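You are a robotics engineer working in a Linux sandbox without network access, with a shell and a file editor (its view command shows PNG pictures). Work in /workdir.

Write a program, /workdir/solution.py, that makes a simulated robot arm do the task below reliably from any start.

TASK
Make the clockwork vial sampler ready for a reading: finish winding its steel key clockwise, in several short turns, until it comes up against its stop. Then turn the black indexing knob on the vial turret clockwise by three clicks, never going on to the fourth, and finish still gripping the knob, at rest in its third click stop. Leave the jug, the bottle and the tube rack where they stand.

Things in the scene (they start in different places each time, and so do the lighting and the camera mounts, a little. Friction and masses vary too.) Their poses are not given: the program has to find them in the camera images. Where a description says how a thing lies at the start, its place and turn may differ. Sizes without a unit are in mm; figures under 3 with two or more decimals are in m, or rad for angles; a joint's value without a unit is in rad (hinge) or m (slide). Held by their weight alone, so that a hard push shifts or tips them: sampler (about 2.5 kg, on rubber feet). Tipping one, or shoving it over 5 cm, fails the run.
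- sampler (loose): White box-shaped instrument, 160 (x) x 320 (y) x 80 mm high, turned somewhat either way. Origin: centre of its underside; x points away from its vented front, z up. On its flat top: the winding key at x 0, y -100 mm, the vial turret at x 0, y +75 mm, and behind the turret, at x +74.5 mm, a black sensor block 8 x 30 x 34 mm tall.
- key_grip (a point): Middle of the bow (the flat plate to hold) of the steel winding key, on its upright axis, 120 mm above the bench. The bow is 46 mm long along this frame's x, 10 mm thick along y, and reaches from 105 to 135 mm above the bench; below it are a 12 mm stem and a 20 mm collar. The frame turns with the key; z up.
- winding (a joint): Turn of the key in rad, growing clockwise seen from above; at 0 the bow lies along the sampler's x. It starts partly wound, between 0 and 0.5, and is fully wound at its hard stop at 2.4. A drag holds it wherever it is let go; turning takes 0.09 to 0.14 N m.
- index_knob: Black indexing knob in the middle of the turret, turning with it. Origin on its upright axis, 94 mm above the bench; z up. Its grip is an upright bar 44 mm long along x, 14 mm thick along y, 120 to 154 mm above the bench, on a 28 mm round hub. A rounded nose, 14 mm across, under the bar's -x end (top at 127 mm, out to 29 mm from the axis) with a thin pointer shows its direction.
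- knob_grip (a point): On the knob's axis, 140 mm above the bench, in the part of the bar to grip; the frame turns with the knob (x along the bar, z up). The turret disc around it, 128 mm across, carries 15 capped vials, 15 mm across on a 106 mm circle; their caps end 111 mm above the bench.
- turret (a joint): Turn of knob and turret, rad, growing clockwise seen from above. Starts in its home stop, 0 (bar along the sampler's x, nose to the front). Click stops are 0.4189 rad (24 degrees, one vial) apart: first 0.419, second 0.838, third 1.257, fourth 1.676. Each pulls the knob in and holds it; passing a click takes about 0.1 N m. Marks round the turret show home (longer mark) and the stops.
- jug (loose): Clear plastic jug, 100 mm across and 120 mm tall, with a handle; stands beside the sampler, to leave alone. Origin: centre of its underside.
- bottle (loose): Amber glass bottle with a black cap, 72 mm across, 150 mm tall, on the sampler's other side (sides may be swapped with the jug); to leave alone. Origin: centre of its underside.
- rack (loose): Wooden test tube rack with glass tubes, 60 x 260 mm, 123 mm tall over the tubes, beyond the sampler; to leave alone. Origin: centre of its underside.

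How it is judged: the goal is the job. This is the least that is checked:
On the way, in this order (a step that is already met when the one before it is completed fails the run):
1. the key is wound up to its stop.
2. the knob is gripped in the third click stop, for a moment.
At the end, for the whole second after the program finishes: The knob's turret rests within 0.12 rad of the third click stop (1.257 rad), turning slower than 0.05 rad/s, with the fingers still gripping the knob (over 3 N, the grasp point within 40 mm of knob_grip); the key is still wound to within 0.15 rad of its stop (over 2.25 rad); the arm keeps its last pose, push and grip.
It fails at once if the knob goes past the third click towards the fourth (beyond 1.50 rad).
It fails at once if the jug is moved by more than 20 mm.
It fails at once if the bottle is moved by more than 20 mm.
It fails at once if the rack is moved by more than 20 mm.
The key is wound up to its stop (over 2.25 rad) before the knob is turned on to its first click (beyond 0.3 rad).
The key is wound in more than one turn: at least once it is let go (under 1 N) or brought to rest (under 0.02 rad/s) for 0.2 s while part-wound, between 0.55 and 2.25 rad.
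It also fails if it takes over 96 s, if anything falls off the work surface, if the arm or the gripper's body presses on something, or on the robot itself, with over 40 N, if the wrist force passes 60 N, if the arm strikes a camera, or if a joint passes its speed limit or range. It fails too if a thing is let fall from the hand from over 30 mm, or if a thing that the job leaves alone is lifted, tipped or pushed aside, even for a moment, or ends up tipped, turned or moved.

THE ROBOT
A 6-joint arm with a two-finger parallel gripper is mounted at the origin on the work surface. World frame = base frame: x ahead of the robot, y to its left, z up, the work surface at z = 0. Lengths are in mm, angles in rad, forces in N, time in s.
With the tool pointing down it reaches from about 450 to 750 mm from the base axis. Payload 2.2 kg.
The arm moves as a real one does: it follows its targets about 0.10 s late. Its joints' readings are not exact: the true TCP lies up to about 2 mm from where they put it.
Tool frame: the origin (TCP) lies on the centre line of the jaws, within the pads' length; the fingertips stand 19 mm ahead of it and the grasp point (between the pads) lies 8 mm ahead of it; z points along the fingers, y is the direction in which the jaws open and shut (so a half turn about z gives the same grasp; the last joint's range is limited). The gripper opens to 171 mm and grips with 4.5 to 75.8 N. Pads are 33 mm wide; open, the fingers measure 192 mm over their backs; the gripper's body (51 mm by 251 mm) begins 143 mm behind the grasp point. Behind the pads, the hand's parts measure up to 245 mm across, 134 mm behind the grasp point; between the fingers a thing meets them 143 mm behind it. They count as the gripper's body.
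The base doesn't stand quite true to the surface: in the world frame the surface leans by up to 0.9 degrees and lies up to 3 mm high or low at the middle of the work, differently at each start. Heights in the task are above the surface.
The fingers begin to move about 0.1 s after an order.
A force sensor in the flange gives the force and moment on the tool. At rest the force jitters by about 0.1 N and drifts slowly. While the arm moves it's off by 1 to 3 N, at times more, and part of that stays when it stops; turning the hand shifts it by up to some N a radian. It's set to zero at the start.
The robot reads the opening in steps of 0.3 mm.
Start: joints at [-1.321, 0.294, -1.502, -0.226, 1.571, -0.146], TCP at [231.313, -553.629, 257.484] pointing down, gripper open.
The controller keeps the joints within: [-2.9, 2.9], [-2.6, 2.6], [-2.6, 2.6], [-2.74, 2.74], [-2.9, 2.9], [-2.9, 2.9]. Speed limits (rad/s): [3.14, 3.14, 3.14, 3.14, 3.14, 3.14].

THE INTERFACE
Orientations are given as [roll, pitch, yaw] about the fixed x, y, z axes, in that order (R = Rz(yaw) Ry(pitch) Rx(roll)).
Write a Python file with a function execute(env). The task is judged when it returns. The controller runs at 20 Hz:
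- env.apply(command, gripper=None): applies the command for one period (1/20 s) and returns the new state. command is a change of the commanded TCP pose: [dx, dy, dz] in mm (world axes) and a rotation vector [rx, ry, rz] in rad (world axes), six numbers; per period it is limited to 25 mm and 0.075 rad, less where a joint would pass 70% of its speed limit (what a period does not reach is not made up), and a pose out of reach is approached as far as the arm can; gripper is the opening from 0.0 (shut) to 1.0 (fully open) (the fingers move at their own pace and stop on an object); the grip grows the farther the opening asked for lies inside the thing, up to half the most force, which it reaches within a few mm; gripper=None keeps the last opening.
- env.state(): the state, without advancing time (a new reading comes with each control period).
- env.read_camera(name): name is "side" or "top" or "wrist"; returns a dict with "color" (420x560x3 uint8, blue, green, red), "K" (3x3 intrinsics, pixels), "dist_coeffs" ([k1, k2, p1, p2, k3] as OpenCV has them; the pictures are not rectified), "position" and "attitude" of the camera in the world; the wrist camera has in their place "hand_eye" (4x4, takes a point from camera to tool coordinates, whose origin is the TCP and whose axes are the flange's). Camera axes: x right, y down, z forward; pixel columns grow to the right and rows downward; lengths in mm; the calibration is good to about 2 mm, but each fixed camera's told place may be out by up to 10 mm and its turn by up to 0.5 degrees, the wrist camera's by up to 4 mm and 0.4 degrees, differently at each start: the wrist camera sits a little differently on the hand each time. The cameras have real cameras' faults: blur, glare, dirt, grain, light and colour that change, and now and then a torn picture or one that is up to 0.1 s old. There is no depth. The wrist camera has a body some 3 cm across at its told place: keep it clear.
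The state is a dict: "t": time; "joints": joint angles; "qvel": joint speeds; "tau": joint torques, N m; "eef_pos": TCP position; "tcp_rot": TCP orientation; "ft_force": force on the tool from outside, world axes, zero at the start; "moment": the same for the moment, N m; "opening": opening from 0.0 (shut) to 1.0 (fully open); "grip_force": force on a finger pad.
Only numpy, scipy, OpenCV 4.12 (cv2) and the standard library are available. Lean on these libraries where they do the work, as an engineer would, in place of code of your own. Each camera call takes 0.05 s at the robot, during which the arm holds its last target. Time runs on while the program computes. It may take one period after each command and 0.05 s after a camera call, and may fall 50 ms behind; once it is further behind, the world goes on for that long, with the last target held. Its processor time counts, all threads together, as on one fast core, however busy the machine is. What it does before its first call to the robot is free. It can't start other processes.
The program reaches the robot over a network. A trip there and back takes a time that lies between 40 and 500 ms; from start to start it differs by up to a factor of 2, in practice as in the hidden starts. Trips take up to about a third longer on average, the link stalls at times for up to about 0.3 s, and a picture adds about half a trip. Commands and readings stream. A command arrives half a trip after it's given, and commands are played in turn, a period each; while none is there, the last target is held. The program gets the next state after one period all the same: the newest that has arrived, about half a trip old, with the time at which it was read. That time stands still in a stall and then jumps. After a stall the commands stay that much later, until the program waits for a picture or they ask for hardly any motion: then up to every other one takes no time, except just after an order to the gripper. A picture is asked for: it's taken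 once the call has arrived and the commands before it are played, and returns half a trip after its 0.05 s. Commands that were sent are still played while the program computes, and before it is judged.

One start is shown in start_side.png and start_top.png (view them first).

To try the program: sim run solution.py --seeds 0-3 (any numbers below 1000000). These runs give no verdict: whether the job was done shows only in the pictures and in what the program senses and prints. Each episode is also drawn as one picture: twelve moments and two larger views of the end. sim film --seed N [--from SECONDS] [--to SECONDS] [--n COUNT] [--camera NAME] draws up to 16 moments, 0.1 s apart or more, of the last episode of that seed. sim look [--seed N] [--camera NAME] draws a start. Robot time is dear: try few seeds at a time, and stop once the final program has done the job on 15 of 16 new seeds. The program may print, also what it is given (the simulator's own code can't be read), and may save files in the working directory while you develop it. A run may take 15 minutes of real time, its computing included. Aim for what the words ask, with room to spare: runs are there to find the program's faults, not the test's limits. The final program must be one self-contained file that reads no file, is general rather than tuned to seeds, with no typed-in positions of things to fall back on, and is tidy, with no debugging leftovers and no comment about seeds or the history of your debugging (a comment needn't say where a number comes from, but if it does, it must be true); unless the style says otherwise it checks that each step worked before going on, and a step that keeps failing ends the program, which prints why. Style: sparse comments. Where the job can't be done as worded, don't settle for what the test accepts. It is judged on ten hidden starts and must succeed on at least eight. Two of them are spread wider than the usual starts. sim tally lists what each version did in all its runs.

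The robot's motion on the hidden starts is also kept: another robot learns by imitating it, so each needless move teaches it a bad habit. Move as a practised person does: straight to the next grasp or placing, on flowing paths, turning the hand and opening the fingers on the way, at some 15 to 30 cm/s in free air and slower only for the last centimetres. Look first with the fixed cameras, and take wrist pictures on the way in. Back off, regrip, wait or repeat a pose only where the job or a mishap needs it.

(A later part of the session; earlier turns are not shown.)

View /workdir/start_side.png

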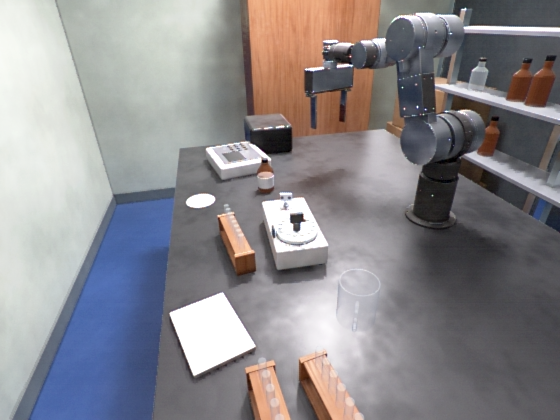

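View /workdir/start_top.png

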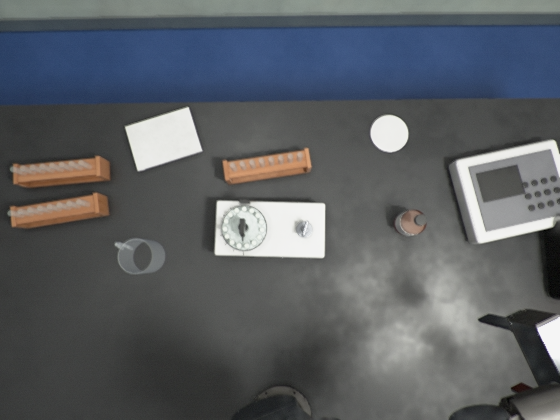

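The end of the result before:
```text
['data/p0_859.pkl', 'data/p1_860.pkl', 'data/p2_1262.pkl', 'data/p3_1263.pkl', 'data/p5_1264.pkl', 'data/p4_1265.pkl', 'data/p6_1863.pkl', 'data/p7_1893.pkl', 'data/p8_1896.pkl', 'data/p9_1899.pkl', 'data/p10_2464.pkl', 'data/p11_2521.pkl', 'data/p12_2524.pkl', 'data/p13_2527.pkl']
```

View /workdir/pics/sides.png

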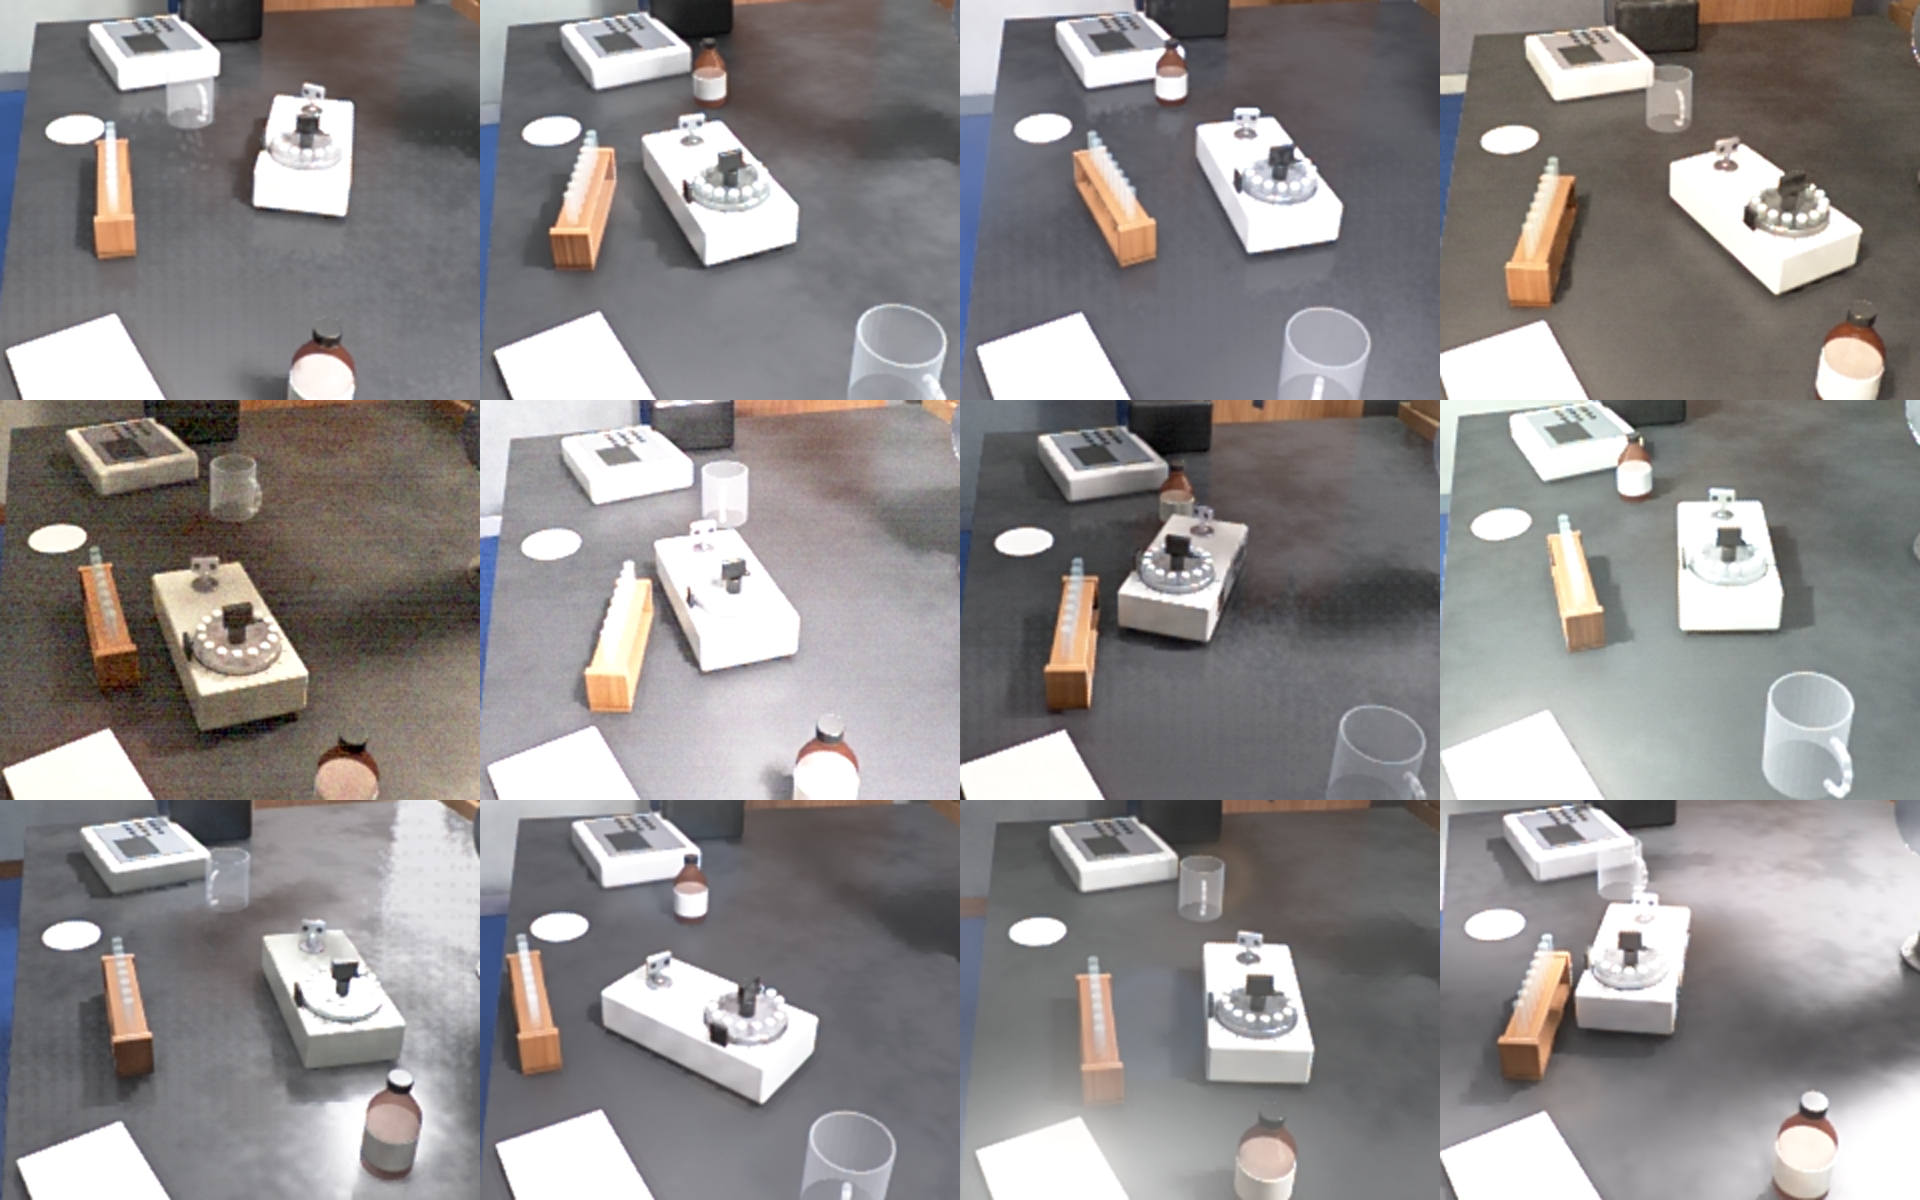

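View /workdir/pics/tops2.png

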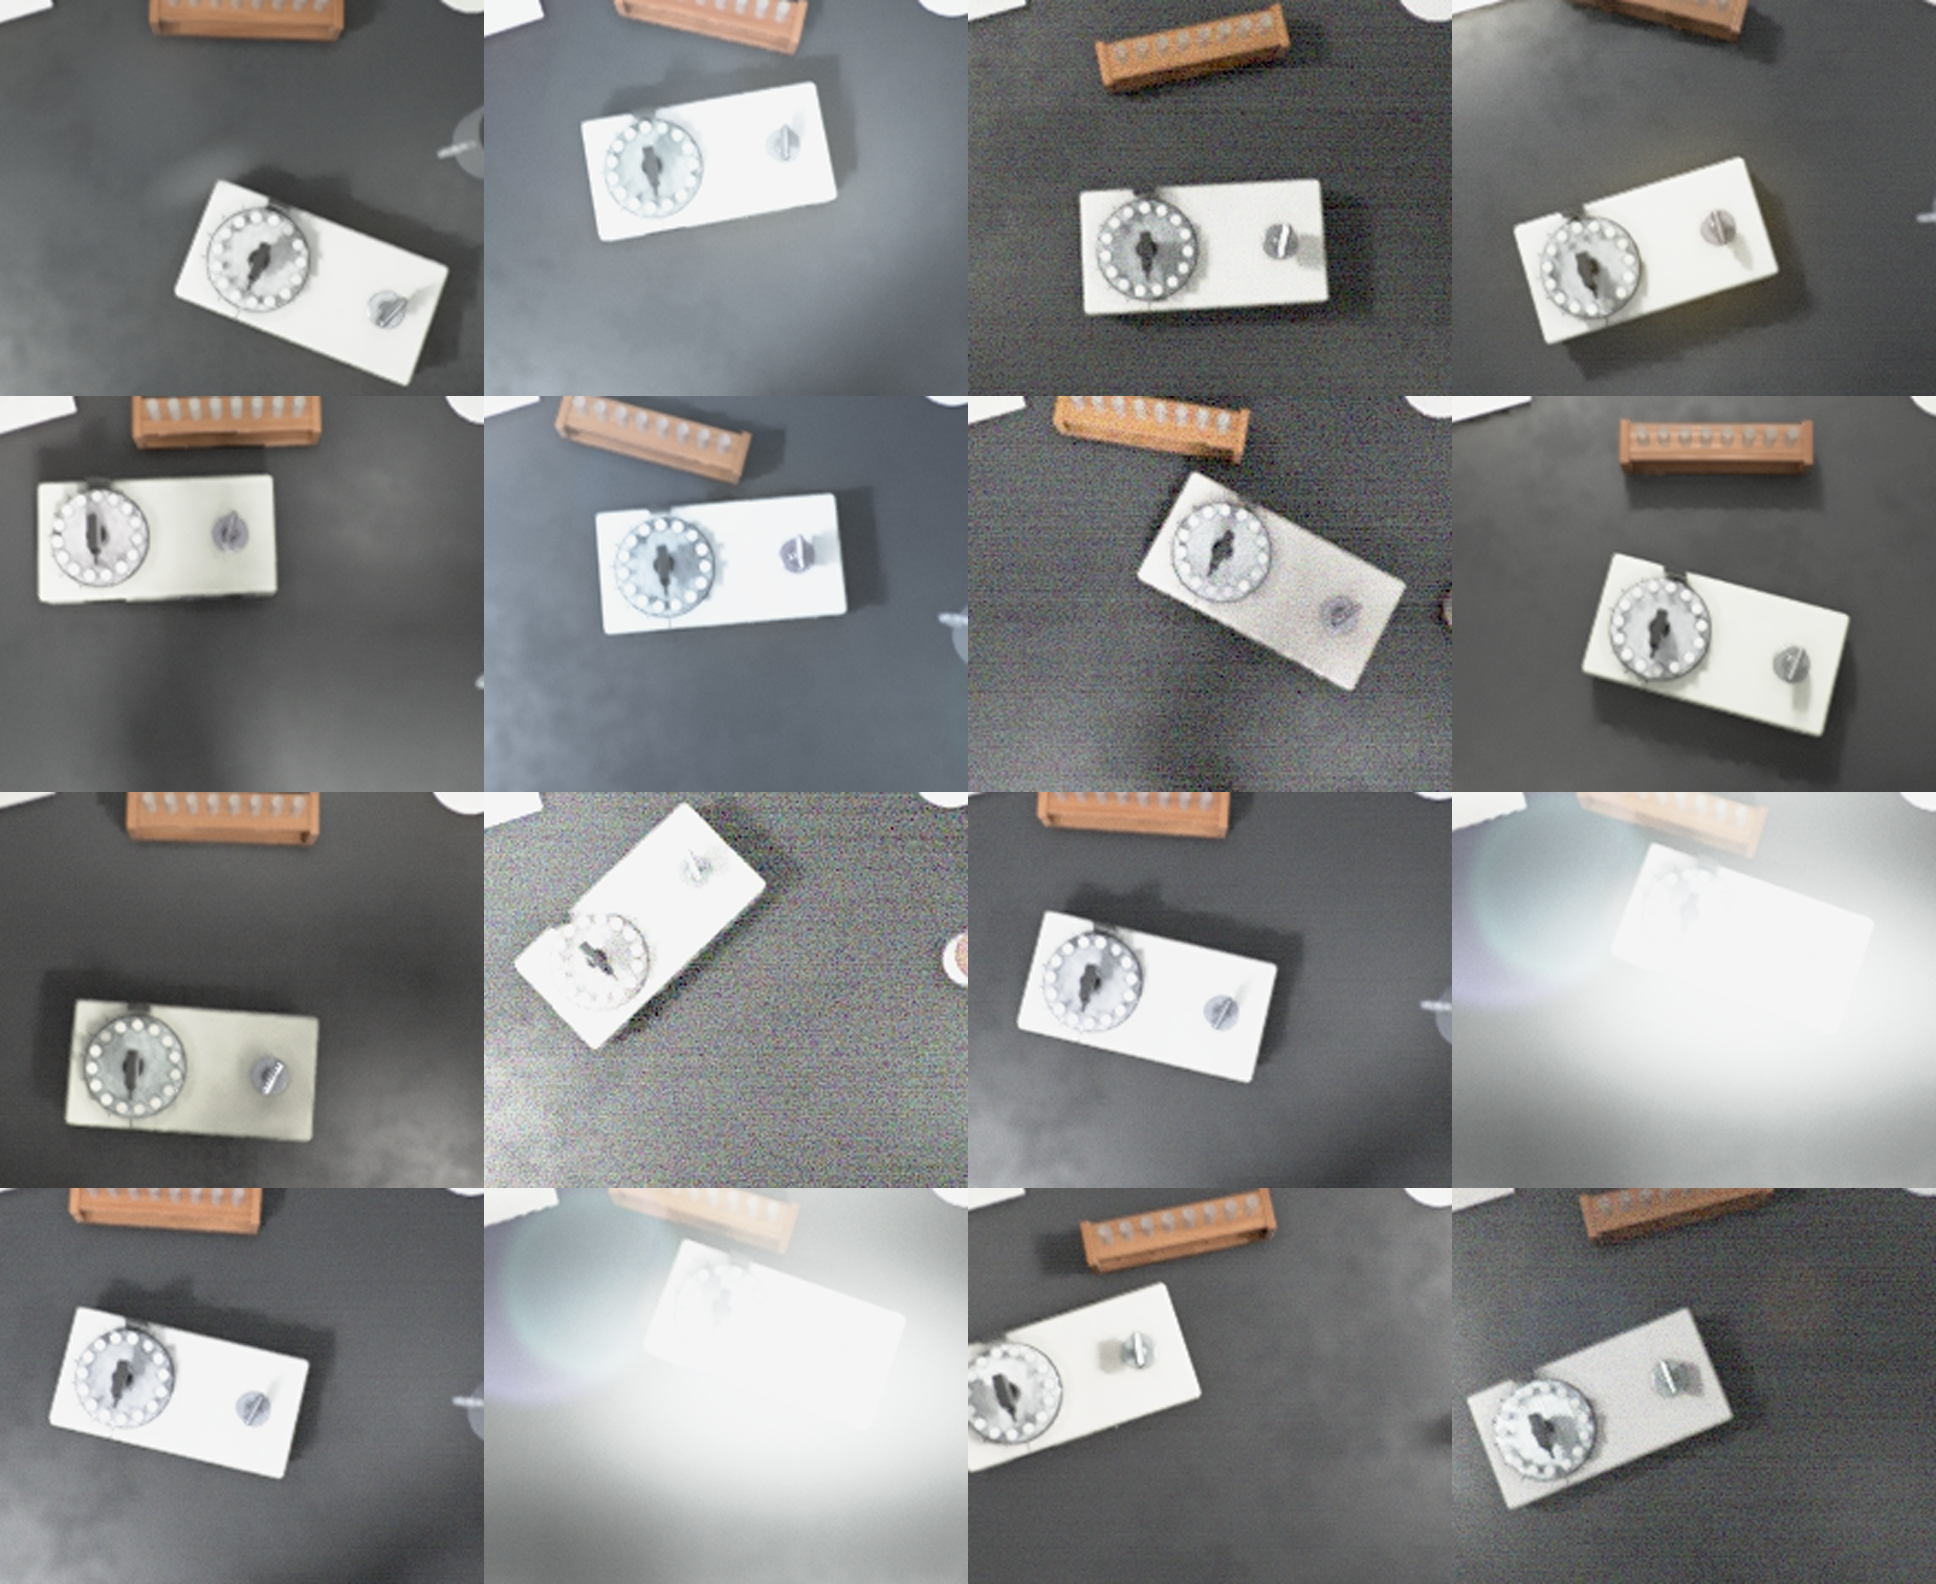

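```bash
cd /workdir; cat > vis.py <<'E'
import cv2
import numpy as np
from scipy.ndimage import maximum_filter
from scipy.spatial.transform import Rotation

cv2.setNumThreads(1)
HALF_X, HALF_Y, TOP_Z, SKIRT_Z = 80.0, 160.0, 80.0, 5.0

def rot_z(a):
    c, s = np.cos(a), np.sin(a)
    return np.array([[c, -s, 0], [s, c, 0], [0, 0, 1.0]])

class View:
    def __init__(self, shot, state=None):
        self.K = np.array(shot["K"], float)
        self.color = cv2.undistort(shot["color"], self.K, np.array(shot["dist_coeffs"], float))
        self.grey = cv2.cvtColor(self.color, cv2.COLOR_BGR2GRAY).astype(np.float32)
        if state is None:
            self.R = Rotation.from_euler("xyz", shot["attitude"]).as_matrix()
            self.p = np.array(shot["position"], float)
        else:
            tool = Rotation.from_euler("xyz", state["tcp_rot"]).as_matrix()
            eye = np.array(shot["hand_eye"], float)
            self.R = tool @ eye[:3, :3]
            self.p = tool @ eye[:3, 3] + state["eef_pos"]

    def project(self, pts):
        c = (pts - self.p) @ self.R
        return c[..., :2] / c[..., 2:] * self.K.diagonal()[:2] + self.K[:2, 2]

    def sample(self, img, uv):
        m = np.ascontiguousarray(uv, np.float32)
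        return cv2.remap(img, m, None, cv2.INTER_LINEAR, borderMode=cv2.BORDER_REPLICATE)

def outline(eye, step):
    """Silhouette points of the housing and their outward normals, seen from eye (sampler frame)."""
    pts, normals = [], []
    for n, reach, half in (((1, 0), HALF_X, HALF_Y), ((-1, 0), HALF_X, HALF_Y), ((0, 1), HALF_Y, HALF_X), ((0, -1), HALF_Y, HALF_X)):
        n = np.array([*n, 0.0])
        z = SKIRT_Z if eye @ n > reach else TOP_Z
        for s in np.linspace(12 - half, half - 12, int(2 * half / step)):
            pts.append(n * reach + s * np.array([-n[1], n[0], 0]) + [0, 0, z])
            normals.append(n)
    return np.array(pts), np.array(normals)

def outline_scores(view, centre, half, cell, yaws):
    """Edge score of the housing for every yaw and every place on a grid round centre."""
    pad, n = int(190 / cell) + 1, int(half / cell)
    ticks = np.arange(-n - pad, n + pad + 1) * cell
    gx, gy = np.meshgrid(centre[0] + ticks, centre[1] + ticks, indexing="ij")
    img = cv2.GaussianBlur(view.color.min(axis=2).astype(np.float32), (0, 0), 1.0)
    slopes = {}
    for z in (TOP_Z, SKIRT_Z):
        flat = view.sample(img, view.project(np.dstack([gx, gy, np.full_like(gx, z)])))
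        flat = cv2.GaussianBlur(flat, (0, 0), 0.8)
        dx, dy = np.gradient(flat)
        norm = np.hypot(dx, dy) + 6
        slopes[z] = dx / norm, dy / norm
    scores = np.zeros((len(yaws), 2 * n + 1, 2 * n + 1), np.float32)
    for score, yaw in zip(scores, yaws):
        R = rot_z(yaw)
        pts, normals = outline((view.p - [*centre, 0]) @ R, 20)
        for p, m in zip(pts @ R.T, normals @ R.T):
            i, j = np.rint(p[:2] / cell).astype(int) + pad
            dx, dy = (g[i:i + 2 * n + 1, j:j + 2 * n + 1] for g in slopes[p[2]])
            score -= float(m[0]) * dx + float(m[1]) * dy
        score /= len(pts)
    return scores, ticks[pad:-pad]

def locate_roughly(views):
    centre, yaws = np.array([600.0, 0.0]), np.radians(np.arange(-80, 81, 3))
    maps = [outline_scores(v, centre, 330, 6, yaws) for v in views]
    ticks = maps[0][1]
    slack = (3, 7, 7)
    joint = sum(maximum_filter(m, slack) + 0.1 * m for m, _ in maps)
    peak = np.unravel_index(joint.argmax(), joint.shape)
    near = tuple(slice(max(i - s // 2, 0), i + s // 2 + 1) for i, s in zip(peak, slack))
    poses, weights = [], []
    for m, _ in maps:
        k, i, j = np.add(np.unravel_index(m[near].argmax(), m[near].shape), [s.start for s in near])
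        poses.append([centre[0] + ticks[i], centre[1] + ticks[j], yaws[k]])
        weights.append(max(m[k, i, j], 1e-3))
    print(np.round(poses,2).tolist(), np.round(weights,2), [round(float(m.max()),2) for m,_ in maps])
    return np.average(poses, axis=0, weights=np.power(weights, 3)), max(weights)
E
cat > t1.py <<'E'
import pickle,glob,time
from vis import *
fs=sorted(glob.glob('data/p*.pkl'),key=lambda f:int(f.split('_')[1][:-4]))
for f in fs:
    d=pickle.load(open(f,'rb'));t=time.process_time()
    r=locate_roughly([View(d['top']),View(d['side'])]);print('   ',np.round(r[0],2),time.process_time()-t)
E
python3 t1.py
```

```text
[[426.0, -114.0, -0.4], [420.0, -114.0, -0.35]] [0.87 0.82] [0.87, 0.82]
    [ 4.2326e+02 -1.1400e+02 -3.8000e-01] 0.17941581799999995
[[582.0, 18.0, 0.17], [582.0, 0.0, 0.12]] [0.84 0.81] [0.84, 0.81]
    [5.82e+02 9.46e+00 1.50e-01] 0.16913861000000008
[[474.0, -18.0, 0.07], [480.0, -6.0, 0.07]] [0.88 0.77] [0.88, 0.77]
    [ 4.7638e+02 -1.3240e+01  7.0000e-02] 0.1748810249999999
[[444.0, 54.0, 0.33], [438.0, 60.0, 0.33]] [0.86 0.73] [0.86, 0.73]
    [4.4172e+02 5.6280e+01 3.3000e-01] 0.1698499120000001
[[612.0, 108.0, 0.07], [618.0, 108.0, 0.07]] [0.86 0.69] [0.86, 0.69]
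    [6.1405e+02 1.0800e+02 7.0000e-02] 0.182870619
[[564.0, -18.0, 0.07], [564.0, -18.0, 0.07]] [0.88 0.74] [0.88, 0.74]
    [ 5.64e+02 -1.80e+01  7.00e-02] 0.16735701700000005
[[558.0, -114.0, -0.45], [558.0, -114.0, -0.45]] [0.88 0.77] [0.88, 0.77]
    [ 5.58e+02 -1.14e+02 -4.50e-01] 0.16887332200000005
[[468.0, -36.0, -0.24], [474.0, -36.0, -0.24]] [0.86 0.81] [0.86, 0.81]
    [ 4.7074e+02 -3.6000e+01 -2.4000e-01] 0.16761750899999983
[[426.0, 24.0, -0.03], [414.0, 6.0, -0.03]] [0.82 0.65] [0.82, 0.65]
    [ 4.2203e+02  1.8050e+01 -3.0000e-02] 0.16582808599999987
[[636.0, 96.0, 0.75], [630.0, 108.0, 0.8]] [0.84 0.73] [0.84, 0.73]
    [633.63 100.73   0.77] 0.1686402170000001
[[498.0, 54.0, -0.19], [504.0, 54.0, -0.19]] [0.87 0.79] [0.87, 0.79]
    [ 5.0057e+02  5.4000e+01 -1.9000e-01] 0.17866553200000013
[[594.0, -72.0, -0.35], [618.0, -78.0, -0.35]] [0.38 0.77] [0.38, 0.77]
    [ 6.1554e+02 -7.7380e+01 -3.5000e-01] 0.1589706930000001
[[546.0, 168.0, 0.33], [546.0, 150.0, 0.33]] [0.88 0.59] [0.88, 0.59]
    [5.4600e+02 1.6389e+02 3.3000e-01] 0.16512304899999997
[[504.0, 114.0, 0.38], [492.0, 90.0, 0.44]] [0.86 0.75] [0.86, 0.75]
    [4.9920e+02 1.0441e+02 4.0000e-01] 0.16911198900000013
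```

```bash
cd /workdir; (cat vis.py; cat <<'E'
import pickle, os
def execute(env):
    log=[]; shots=[]
    top,side=env.read_camera('top'),env.read_camera('side')
    pose,q=locate_roughly([View(top),View(side)])
    s=env.state()
    key=np.array([*pose[:2],0])+rot_z(pose[2])@[0,-100,0]
    cmd=np.array([*s['eef_pos'],s['tcp_rot'][2]])
    def go(goal,T,g=None):
        nonlocal cmd
        a=cmd.copy(); n=int(T*20)
        for i in range(1,n+1):
            u=i/n; p=a+(goal-a)*(3*u*u-2*u**3); d=p-cmd; cmd=p
            log.append((cmd.copy(),env.apply([*d[:3],0,0,d[3]],g)))
    def shot():
        c=env.read_camera('wrist'); shots.append((c,env.state()))
    go(cmd.copy(),0.5)
    go(np.array([key[0],key[1],200,pose[2]-0.25]),3,0.3)
    shot(); go(cmd.copy(),1); shot()
    go(cmd+[0,0,-25,0],0.7);go(cmd.copy(),0.5); shot()
    go(cmd+[0,0,25,-1.57],2);go(cmd.copy(),0.5); shot()
    kn=np.array([*pose[:2],0])+rot_z(pose[2])@[0,75,0]
    go(np.array([kn[0],kn[1],205,pose[2]]),2);go(cmd.copy(),0.5); shot()
    pickle.dump(dict(top=top,side=side,pose=pose,log=log,shots=shots),open(f'data/e_{int(pose[0])}_{int(pose[1])}.pkl','wb'))
E
) > probe2.py; sim run probe2.py --seeds 0-3; cat > t2.py <<'E'
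import pickle,glob,cv2,numpy as np
np.set_printoptions(precision=3,suppress=True,linewidth=200)
D=[pickle.load(open(f,'rb')) for f in sorted(glob.glob('data/e_*'))]
cv2.imwrite('pics/w.png',np.vstack([np.hstack([d['shots'][i][0]['color'][:320,60:500] for i in (0,2,3,4)]) for d in D]))
for c,s in D[0]['log'][::4]: print(round(s['t'],2),c,s['eef_pos']-c[:3],s['tcp_rot'],s['joints'],s['ft_force'],s['moment'],round(s['opening'],3))
for d in D:
  for c,s in d['shots']: print(s['t'],s['eef_pos'],s['tcp_rot'],s['joints'])
E
python3 t2.py
```

View /workdir/pics/w.png

```text
seed 0: ran (15.0 s, 0.1 s of it while the program computed)
  peaks (forces smoothed over 0.04 s; joint_speed as a share of its limit): {'wrist_N': 0.71, 'joint_speed': 0.37}
  printed:
    [[426.0, -114.0, -0.4], [420.0, -114.0, -0.35]] [0.87 0.82] [0.87, 0.82]
seed 1: ran (16.05 s, 0.11 s of it while the program computed)
  peaks (forces smoothed over 0.04 s; joint_speed as a share of its limit): {'wrist_N': 0.96, 'joint_speed': 0.37}
  printed:
    [[582.0, 18.0, 0.17], [582.0, 0.0, 0.12]] [0.84 0.81] [0.84, 0.81]
seed 2: ran (15.03 s, 0.12 s of it while the program computed)
  peaks (forces smoothed over 0.04 s; joint_speed as a share of its limit): {'wrist_N': 0.8, 'joint_speed': 0.37}
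  printed:
    [[474.0, -18.0, 0.07], [480.0, -6.0, 0.07]] [0.88 0.77] [0.88, 0.77]
seed 3: ran (14.67 s, 0.12 s of it while the program computed)
  peaks (forces smoothed over 0.04 s; joint_speed as a share of its limit): {'wrist_N': 0.87, 'joint_speed': 0.37}
  printed:
    [[444.0, 54.0, 0.33], [438.0, 60.0, 0.33]] [0.86 0.73] [0.86, 0.73]
seed 0 drawn, picture: /workdir/pics/film_18_0.png
seed 1 drawn, picture: /workdir/pics/film_18_1.png
seed 2 drawn, picture: /workdir/pics/film_18_2.png
seed 3 drawn, picture: /workdir/pics/film_18_3.png
4 run
0.85 [ 230.    -548.408  251.184   -1.175] [ 0.009 -0.    -0.007] [-3.139  0.016 -1.175] [-1.321  0.294 -1.512 -0.22   1.571 -0.146] [-0.059 -0.253  0.062] [-0.003 -0.004 -0.004] 1.0
1.04 [ 230.    -548.408  251.184   -1.175] [0.029 0.019 0.012] [-3.139  0.016 -1.175] [-1.321  0.294 -1.512 -0.22   1.571 -0.146] [-0.091 -0.205  0.203] [-0.005 -0.003 -0.005] 1.0
1.25 [ 230.    -548.408  251.184   -1.175] [ 0.018 -0.008  0.023] [-3.139  0.015 -1.175] [-1.321  0.294 -1.512 -0.22   1.571 -0.146] [-0.046 -0.203 -0.073] [-0.009  0.005 -0.004] 1.0
1.45 [ 231.134 -545.932  250.813   -1.171] [-1.087 -2.476  0.4  ] [-3.139  0.015 -1.175] [-1.321  0.294 -1.512 -0.22   1.571 -0.146] [-0.057 -0.17   0.106] [-0.01   0.    -0.003] 1.0
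1.65 [ 235.89  -535.549  249.257   -1.154] [ -5.884 -12.874   1.991] [-3.139  0.015 -1.175] [-1.321  0.294 -1.512 -0.22   1.571 -0.146] [ 0.136  0.041 -0.052] [-0.009 -0.011 -0.002] 1.0
1.85 [ 243.843 -518.186  246.654   -1.127] [-11.138 -29.006   7.957] [-3.141  0.005 -1.168] [-1.316  0.284 -1.522 -0.23   1.571 -0.148] [ 0.034 -0.376 -0.226] [-0.032  0.022  0.003] 0.884
2.04 [ 254.437 -495.056  243.187   -1.089] [-15.799 -41.098  10.939] [-3.141  0.002 -1.149] [-1.302  0.258 -1.56  -0.245  1.571 -0.153] [-0.215 -0.156 -0.564] [-0.006  0.04   0.003] 0.743
2.25 [ 267.117 -467.373  239.037   -1.045] [-19.172 -49.403  12.866] [-3.141  0.001 -1.117] [-1.277  0.216 -1.623 -0.267  1.571 -0.16 ] [-0.869 -0.331  0.34 ] [-0.007  0.048  0.001] 0.588
2.45 [ 281.327 -436.352  234.387   -0.995] [-22.13  -55.929  14.117] [-3.141  0.    -1.077] [-1.244  0.166 -1.696 -0.291  1.571 -0.167] [-1.274  0.38  -0.369] [0.006 0.051 0.   ] 0.439
2.65 [ 296.509 -403.206  229.418   -0.942] [-24.111 -60.398  15.103] [-3.142 -0.    -1.031] [-1.203  0.111 -1.774 -0.315  1.571 -0.172] [-1.061 -0.294 -0.235] [0.007 0.06  0.006] 0.31
2.84 [ 312.108 -369.149  224.313   -0.888] [-25.804 -64.147  15.941] [ 3.142 -0.001 -0.983] [-1.156  0.057 -1.85  -0.337  1.571 -0.174] [-1.894 -0.453 -0.222] [0.008 0.077 0.001] 0.301
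3.05 [ 327.569 -335.396  219.253   -0.833] [-25.281 -63.06   16.039] [ 3.141 -0.002 -0.926] [-1.098  0.001 -1.927 -0.359  1.571 -0.172] [-1.919 -0.763  0.277] [0.023 0.065 0.005] 0.301
3.25 [ 342.334 -303.161  214.421   -0.782] [-24.446 -61.239  15.915] [ 3.141 -0.002 -0.871] [-1.035 -0.047 -1.992 -0.377  1.571 -0.164] [-2.513 -0.4    0.253] [0.023 0.099 0.006] 0.301
3.45 [ 355.848 -273.657  209.998   -0.734] [-22.671 -57.389  15.517] [ 3.141 -0.003 -0.817] [-0.97  -0.087 -2.048 -0.393  1.571 -0.152] [-3.52  -0.051  0.622] [0.04  0.113 0.016] 0.301
3.64 [ 367.555 -248.099  206.167   -0.693] [-20.484 -52.624  14.862] [ 3.141 -0.003 -0.769] [-0.906 -0.117 -2.091 -0.407  1.571 -0.137] [-3.936 -0.394 -1.384] [0.034 0.129 0.012] 0.301
3.85 [ 376.898 -227.701  203.109   -0.661] [-16.209 -43.232  13.508] [ 3.141 -0.003 -0.721] [-0.839 -0.138 -2.126 -0.42   1.571 -0.119] [-3.497 -0.466  0.063] [0.027 0.148 0.012] 0.301
4.05 [ 383.322 -213.676  201.007   -0.638] [-11.483 -33.201  11.411] [-3.142 -0.002 -0.683] [-0.783 -0.148 -2.149 -0.433  1.571 -0.101] [-3.967 -0.106 -0.32 ] [0.047 0.143 0.025] 0.301
4.24 [ 386.27  -207.239  200.042   -0.628] [ -6.204 -21.646   8.987] [-3.141 -0.    -0.654] [-0.741 -0.151 -2.163 -0.442  1.571 -0.086] [-3.974 -0.773  0.298] [0.023 0.129 0.014] 0.301
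4.88 [ 386.399 -206.957  200.      -0.628] [ 1.258 -5.446  6.375] [ 3.141 -0.    -0.628] [-0.7   -0.152 -2.174 -0.452  1.571 -0.072] [-4.787 -0.71  -0.147] [0.006 0.166 0.017] 0.301
5.08 [ 386.399 -206.957  200.      -0.628] [ 1.239 -5.369  6.299] [ 3.141  0.    -0.628] [-0.7   -0.152 -2.174 -0.452  1.571 -0.072] [-4.72  -0.788 -0.219] [-0.001  0.169  0.026] 0.301
5.28 [ 386.399 -206.957  200.      -0.628] [ 1.276 -5.274  6.279] [ 3.141  0.    -0.628] [-0.7   -0.152 -2.174 -0.452  1.571 -0.072] [-4.903 -0.757 -0.085] [0.002 0.175 0.02 ] 0.301
5.47 [ 386.399 -206.957  200.      -0.628] [ 1.268 -5.273  6.292] [ 3.141  0.    -0.628] [-0.7   -0.152 -2.174 -0.452  1.571 -0.072] [-4.844 -0.616 -0.08 ] [0.01  0.171 0.02 ] 0.301
5.67 [ 386.399 -206.957  200.      -0.628] [ 1.302 -5.268  6.349] [ 3.141 -0.    -0.628] [-0.7   -0.152 -2.174 -0.452  1.571 -0.072] [-4.647 -0.677 -0.058] [0.001 0.176 0.026] 0.301
6.28 [ 386.399 -206.957  197.048   -0.628] [ 1.297 -5.247  9.285] [ 3.141 -0.    -0.628] [-0.7   -0.152 -2.174 -0.452  1.571 -0.072] [-5.028 -0.677 -0.306] [0.004 0.17  0.029] 0.301
6.49 [ 386.399 -206.957  187.5     -0.628] [ 1.337 -5.316 18.811] [ 3.141 -0.001 -0.628] [-0.7   -0.152 -2.175 -0.453  1.571 -0.072] [-4.818 -0.641 -0.287] [0.009 0.179 0.024] 0.301
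6.68 [ 386.399 -206.957  177.952   -0.628] [ 1.645 -5.513 23.915] [ 3.141 -0.002 -0.628] [-0.7   -0.144 -2.187 -0.475  1.571 -0.072] [-3.863 -0.172  0.466] [0.032 0.159 0.03 ] 0.301
6.88 [ 386.399 -206.957  175.      -0.628] [ 1.15  -5.136 15.559] [ 3.142  0.001 -0.628] [-0.7   -0.123 -2.212 -0.518  1.571 -0.072] [-4.222  0.023  0.488] [0.026 0.146 0.02 ] 0.301
7.09 [ 386.399 -206.957  175.      -0.628] [ 1.135 -5.105  7.3  ] [-3.142  0.001 -0.628] [-0.7   -0.106 -2.231 -0.553  1.571 -0.072] [-4.865 -0.027 -0.031] [0.009 0.166 0.025] 0.301
7.29 [ 386.399 -206.957  175.      -0.628] [ 1.444 -5.315  6.391] [-3.142 -0.    -0.628] [-0.7   -0.104 -2.234 -0.559  1.571 -0.072] [-4.359  0.013  0.176] [0.014 0.137 0.025] 0.301
7.91 [ 386.399 -206.957  175.401   -0.653] [ 1.39  -5.249  5.891] [-3.142 -0.    -0.627] [-0.7   -0.104 -2.234 -0.559  1.571 -0.072] [-4.075 -0.078 -0.142] [0.018 0.132 0.02 ] 0.301
8.1 [ 386.399 -206.957  177.029   -0.755] [ 1.38  -5.267  4.255] [-3.142 -0.    -0.629] [-0.7   -0.104 -2.234 -0.559  1.571 -0.071] [-3.783  0.24   0.038] [0.022 0.134 0.023] 0.301
8.3 [ 386.399 -206.957  179.632   -0.918] [ 0.99  -4.908  1.849] [-3.142  0.001 -0.677] [-0.7   -0.105 -2.233 -0.556  1.571 -0.023] [-3.881 -0.179 -0.21 ] [0.035 0.159 0.031] 0.301
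8.51 [ 386.399 -206.957  182.91    -1.124] [ 1.032 -4.974  0.67 ] [ 3.142  0.001 -0.804] [-0.7   -0.11  -2.229 -0.548  1.571  0.104] [-3.012  1.135 -0.543] [0.041 0.103 0.028] 0.301
8.71 [ 386.399 -206.957  186.563   -1.354] [ 0.994 -4.968 -0.157] [ 3.141  0.001 -0.982] [-0.7   -0.116 -2.222 -0.535  1.571  0.282] [-1.602 -0.35   0.067] [0.042 0.066 0.009] 0.301
8.91 [ 386.399 -206.957  190.291   -1.588] [ 1.006 -4.976 -0.442] [ 3.141  0.001 -1.197] [-0.7   -0.123 -2.214 -0.52   1.571  0.497] [-0.01  -0.525 -0.406] [ 0.027  0.002 -0.002] 0.301
9.1 [ 386.399 -206.957  193.795   -1.808] [ 1.019 -4.969 -0.398] [ 3.141  0.    -1.419] [-0.7   -0.129 -2.206 -0.505  1.571  0.719] [ 1.298 -0.536 -0.803] [ 0.012 -0.048  0.001] 0.301
9.31 [ 386.399 -206.957  196.773   -1.995] [ 1.008 -4.962  0.471] [ 3.141  0.    -1.66 ] [-0.7   -0.137 -2.197 -0.489  1.571  0.96 ] [ 3.309 -2.085 -0.936] [-0.022 -0.101 -0.001] 0.301
9.45 [ 386.399 -206.957  198.926   -2.13 ] [ 1.053 -4.98   0.733] [ 3.141  0.    -1.807] [-0.7   -0.141 -2.191 -0.479  1.571  1.107] [ 4.222 -2.239 -0.182] [-0.041 -0.141  0.   ] 0.301
9.71 [ 386.399 -206.957  199.954   -2.195] [ 1.104 -5.038  3.291] [ 3.141  0.    -2.024] [-0.7   -0.147 -2.183 -0.464  1.571  1.324] [ 5.143 -3.971 -0.771] [-0.105 -0.181  0.013] 0.301
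9.91 [ 386.399 -206.957  200.      -2.198] [ 0.991 -4.956  4.852] [ 3.141  0.    -2.139] [-0.7   -0.15  -2.178 -0.457  1.571  1.439] [ 5.467 -4.412 -0.411] [-0.128 -0.191  0.004] 0.301
10.11 [ 386.399 -206.957  200.      -2.198] [ 1.065 -5.027  5.882] [ 3.141  0.    -2.194] [-0.7   -0.152 -2.176 -0.453  1.571  1.494] [ 5.636 -4.624 -0.377] [-0.133 -0.193  0.005] 0.301
10.72 [ 386.518 -206.658  200.009   -2.194] [ 1.182 -5.515  6.303] [-3.142 -0.    -2.198] [-0.7   -0.152 -2.174 -0.452  1.571  1.498] [ 5.979 -4.742 -0.368] [-0.135 -0.189  0.015] 0.301
10.91 [ 389.171 -199.968  200.215   -2.119] [ -1.443 -12.234   6.139] [-3.141  0.    -2.198] [-0.7   -0.152 -2.174 -0.452  1.571  1.498] [ 6.177 -4.694 -0.447] [-0.132 -0.197  0.018] 0.301
11.1 [ 394.727 -185.957  200.645   -1.963] [ -6.473 -25.079   5.693] [ 3.142 -0.    -2.182] [-0.697 -0.152 -2.174 -0.452  1.571  1.485] [ 5.52  -5.923 -0.822] [-0.185 -0.168  0.014] 0.301
11.32 [ 402.412 -166.578  201.241   -1.746] [ -9.807 -35.186   6.126] [-3.14  -0.    -2.075] [-0.674 -0.157 -2.175 -0.45   1.571  1.4  ] [ 4.815 -5.248 -0.301] [-0.148 -0.179 -0.001] 0.301
11.51 [ 411.452 -143.783  201.942   -1.491] [-13.055 -43.174   5.836] [-3.14  -0.    -1.911] [-0.639 -0.162 -2.178 -0.447  1.571  1.272] [ 4.615 -3.48  -1.209] [-0.102 -0.141 -0.006] 0.301
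11.72 [ 421.072 -119.524  202.687   -1.219] [-14.36  -46.478   5.744] [-3.14  -0.001 -1.677] [-0.588 -0.166 -2.179 -0.444  1.571  1.089] [ 3.461 -2.797  0.202] [-0.054 -0.126 -0.01 ] 0.301
11.92 [430.499 -95.753 203.418  -0.953] [-15.233 -46.404   5.067] [-3.142  0.    -1.416] [-0.53  -0.166 -2.178 -0.441  1.571  0.886] [ 2.576 -0.918  0.149] [ 0.019 -0.042 -0.001] 0.301
12.12 [438.958 -74.423 204.074  -0.715] [-13.794 -43.525   5.747] [-3.141 -0.001 -1.144] [-0.47  -0.161 -2.17  -0.439  1.571  0.674] [-0.078 -0.439 -0.116] [0.025 0.025 0.003] 0.301
12.32 [445.675 -57.484 204.594  -0.525] [-11.304 -37.176   5.884] [-3.141 -0.001 -0.885] [-0.413 -0.15  -2.158 -0.438  1.571  0.472] [-2.163  0.416 -0.515] [0.049 0.093 0.014] 0.301
12.52 [449.876 -46.89  204.92   -0.407] [ -7.508 -27.436   6.085] [-3.141 -0.001 -0.658] [-0.363 -0.137 -2.145 -0.438  1.571  0.295] [-4.412  0.624 -0.649] [0.037 0.163 0.03 ] 0.301
12.72 [450.91  -44.282 205.     -0.378] [ -2.497 -14.61    6.382] [-3.141 -0.001 -0.487] [-0.325 -0.125 -2.133 -0.438  1.571  0.161] [-5.804 -1.031 -0.564] [0.025 0.184 0.041] 0.301
12.92 [450.91  -44.282 205.     -0.378] [ 0.863 -6.143  6.606] [-3.141 -0.001 -0.392] [-0.305 -0.117 -2.125 -0.438  1.571  0.087] [-6.221 -1.555 -0.38 ] [-0.001  0.208  0.048] 0.301
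13.12 [450.91  -44.282 205.     -0.378] [ 1.222 -5.108  6.368] [-3.142 -0.    -0.378] [-0.302 -0.115 -2.124 -0.438  1.571  0.075] [-6.078 -1.695 -0.096] [-0.029  0.216  0.043] 0.301
4.725 [ 387.671 -212.411  206.389] [ 3.141 -0.    -0.628] [-0.7   -0.152 -2.174 -0.452  1.571 -0.072]
6.1417 [ 387.699 -212.215  206.348] [ 3.141 -0.    -0.628] [-0.7   -0.152 -2.174 -0.452  1.571 -0.072]
7.7583 [ 387.81  -212.241  181.32 ] [-3.142 -0.    -0.628] [-0.7   -0.104 -2.234 -0.559  1.571 -0.072]
10.6583 [ 387.715 -212.16   206.333] [-3.141  0.    -2.198] [-0.7   -0.152 -2.174 -0.452  1.571  1.498]
13.575 [452.196 -49.431 211.296] [-3.142  0.    -0.377] [-0.302 -0.115 -2.124 -0.438  1.571  0.075]
4.5917 [474.399 -40.122 201.311] [ 3.141 -0.     0.081] [-0.269 -0.027 -2.083 -0.485  1.571 -0.35 ]
5.9667 [474.536 -39.968 201.199] [3.141 0.    0.081] [-0.269 -0.026 -2.083 -0.485  1.571 -0.35 ]
7.5333 [474.63  -39.938 176.149] [-3.142  0.     0.081] [-0.269  0.021 -2.137 -0.587  1.571 -0.35 ]
10.4083 [474.517 -39.924 201.22 ] [-3.142 -0.    -1.489] [-0.269 -0.027 -2.083 -0.485  1.571  1.22 ]
13.275 [417.599 125.562 206.349] [ 3.142 -0.     0.331] [ 0.09  -0.173 -2.192 -0.448  1.571 -0.241]
4.7417 [ 484.435 -118.448  206.281] [ 3.141  0.    -0.181] [-0.416  0.038 -1.998 -0.465  1.571 -0.235]
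6.1583 [ 484.627 -118.273  206.29 ] [ 3.141 -0.    -0.18 ] [-0.415  0.038 -1.998 -0.465  1.571 -0.235]
7.7833 [ 484.698 -118.251  181.238] [ 3.142 -0.    -0.18 ] [-0.415  0.082 -2.051 -0.562  1.571 -0.235]
10.7 [ 484.601 -118.239  206.308] [-3.142 -0.    -1.75 ] [-0.416  0.038 -1.998 -0.465  1.571  1.335]
13.6167 [472.417  56.45  211.302] [-3.141 -0.     0.07 ] [-0.066 -0.044 -2.061 -0.445  1.571 -0.136]
5.1167 [598.317 -95.364 210.81 ] [-3.142 -0.    -0.101] [-0.303  0.356 -1.588 -0.373  1.571 -0.202]
6.6667 [598.413 -95.105 210.82 ] [ 3.142  0.    -0.1  ] [-0.302  0.356 -1.588 -0.373  1.571 -0.202]
8.425 [598.496 -95.135 185.747] [-3.142  0.    -0.1  ] [-0.302  0.389 -1.637 -0.455  1.571 -0.202]
11.5083 [598.409 -95.093 210.823] [ 3.142  0.    -1.67 ] [-0.302  0.356 -1.588 -0.373  1.571  1.368]
14.5833 [572.44   78.048 216.215] [ 3.141 -0.001  0.15 ] [-0.016  0.265 -1.692 -0.387  1.571 -0.166]
```

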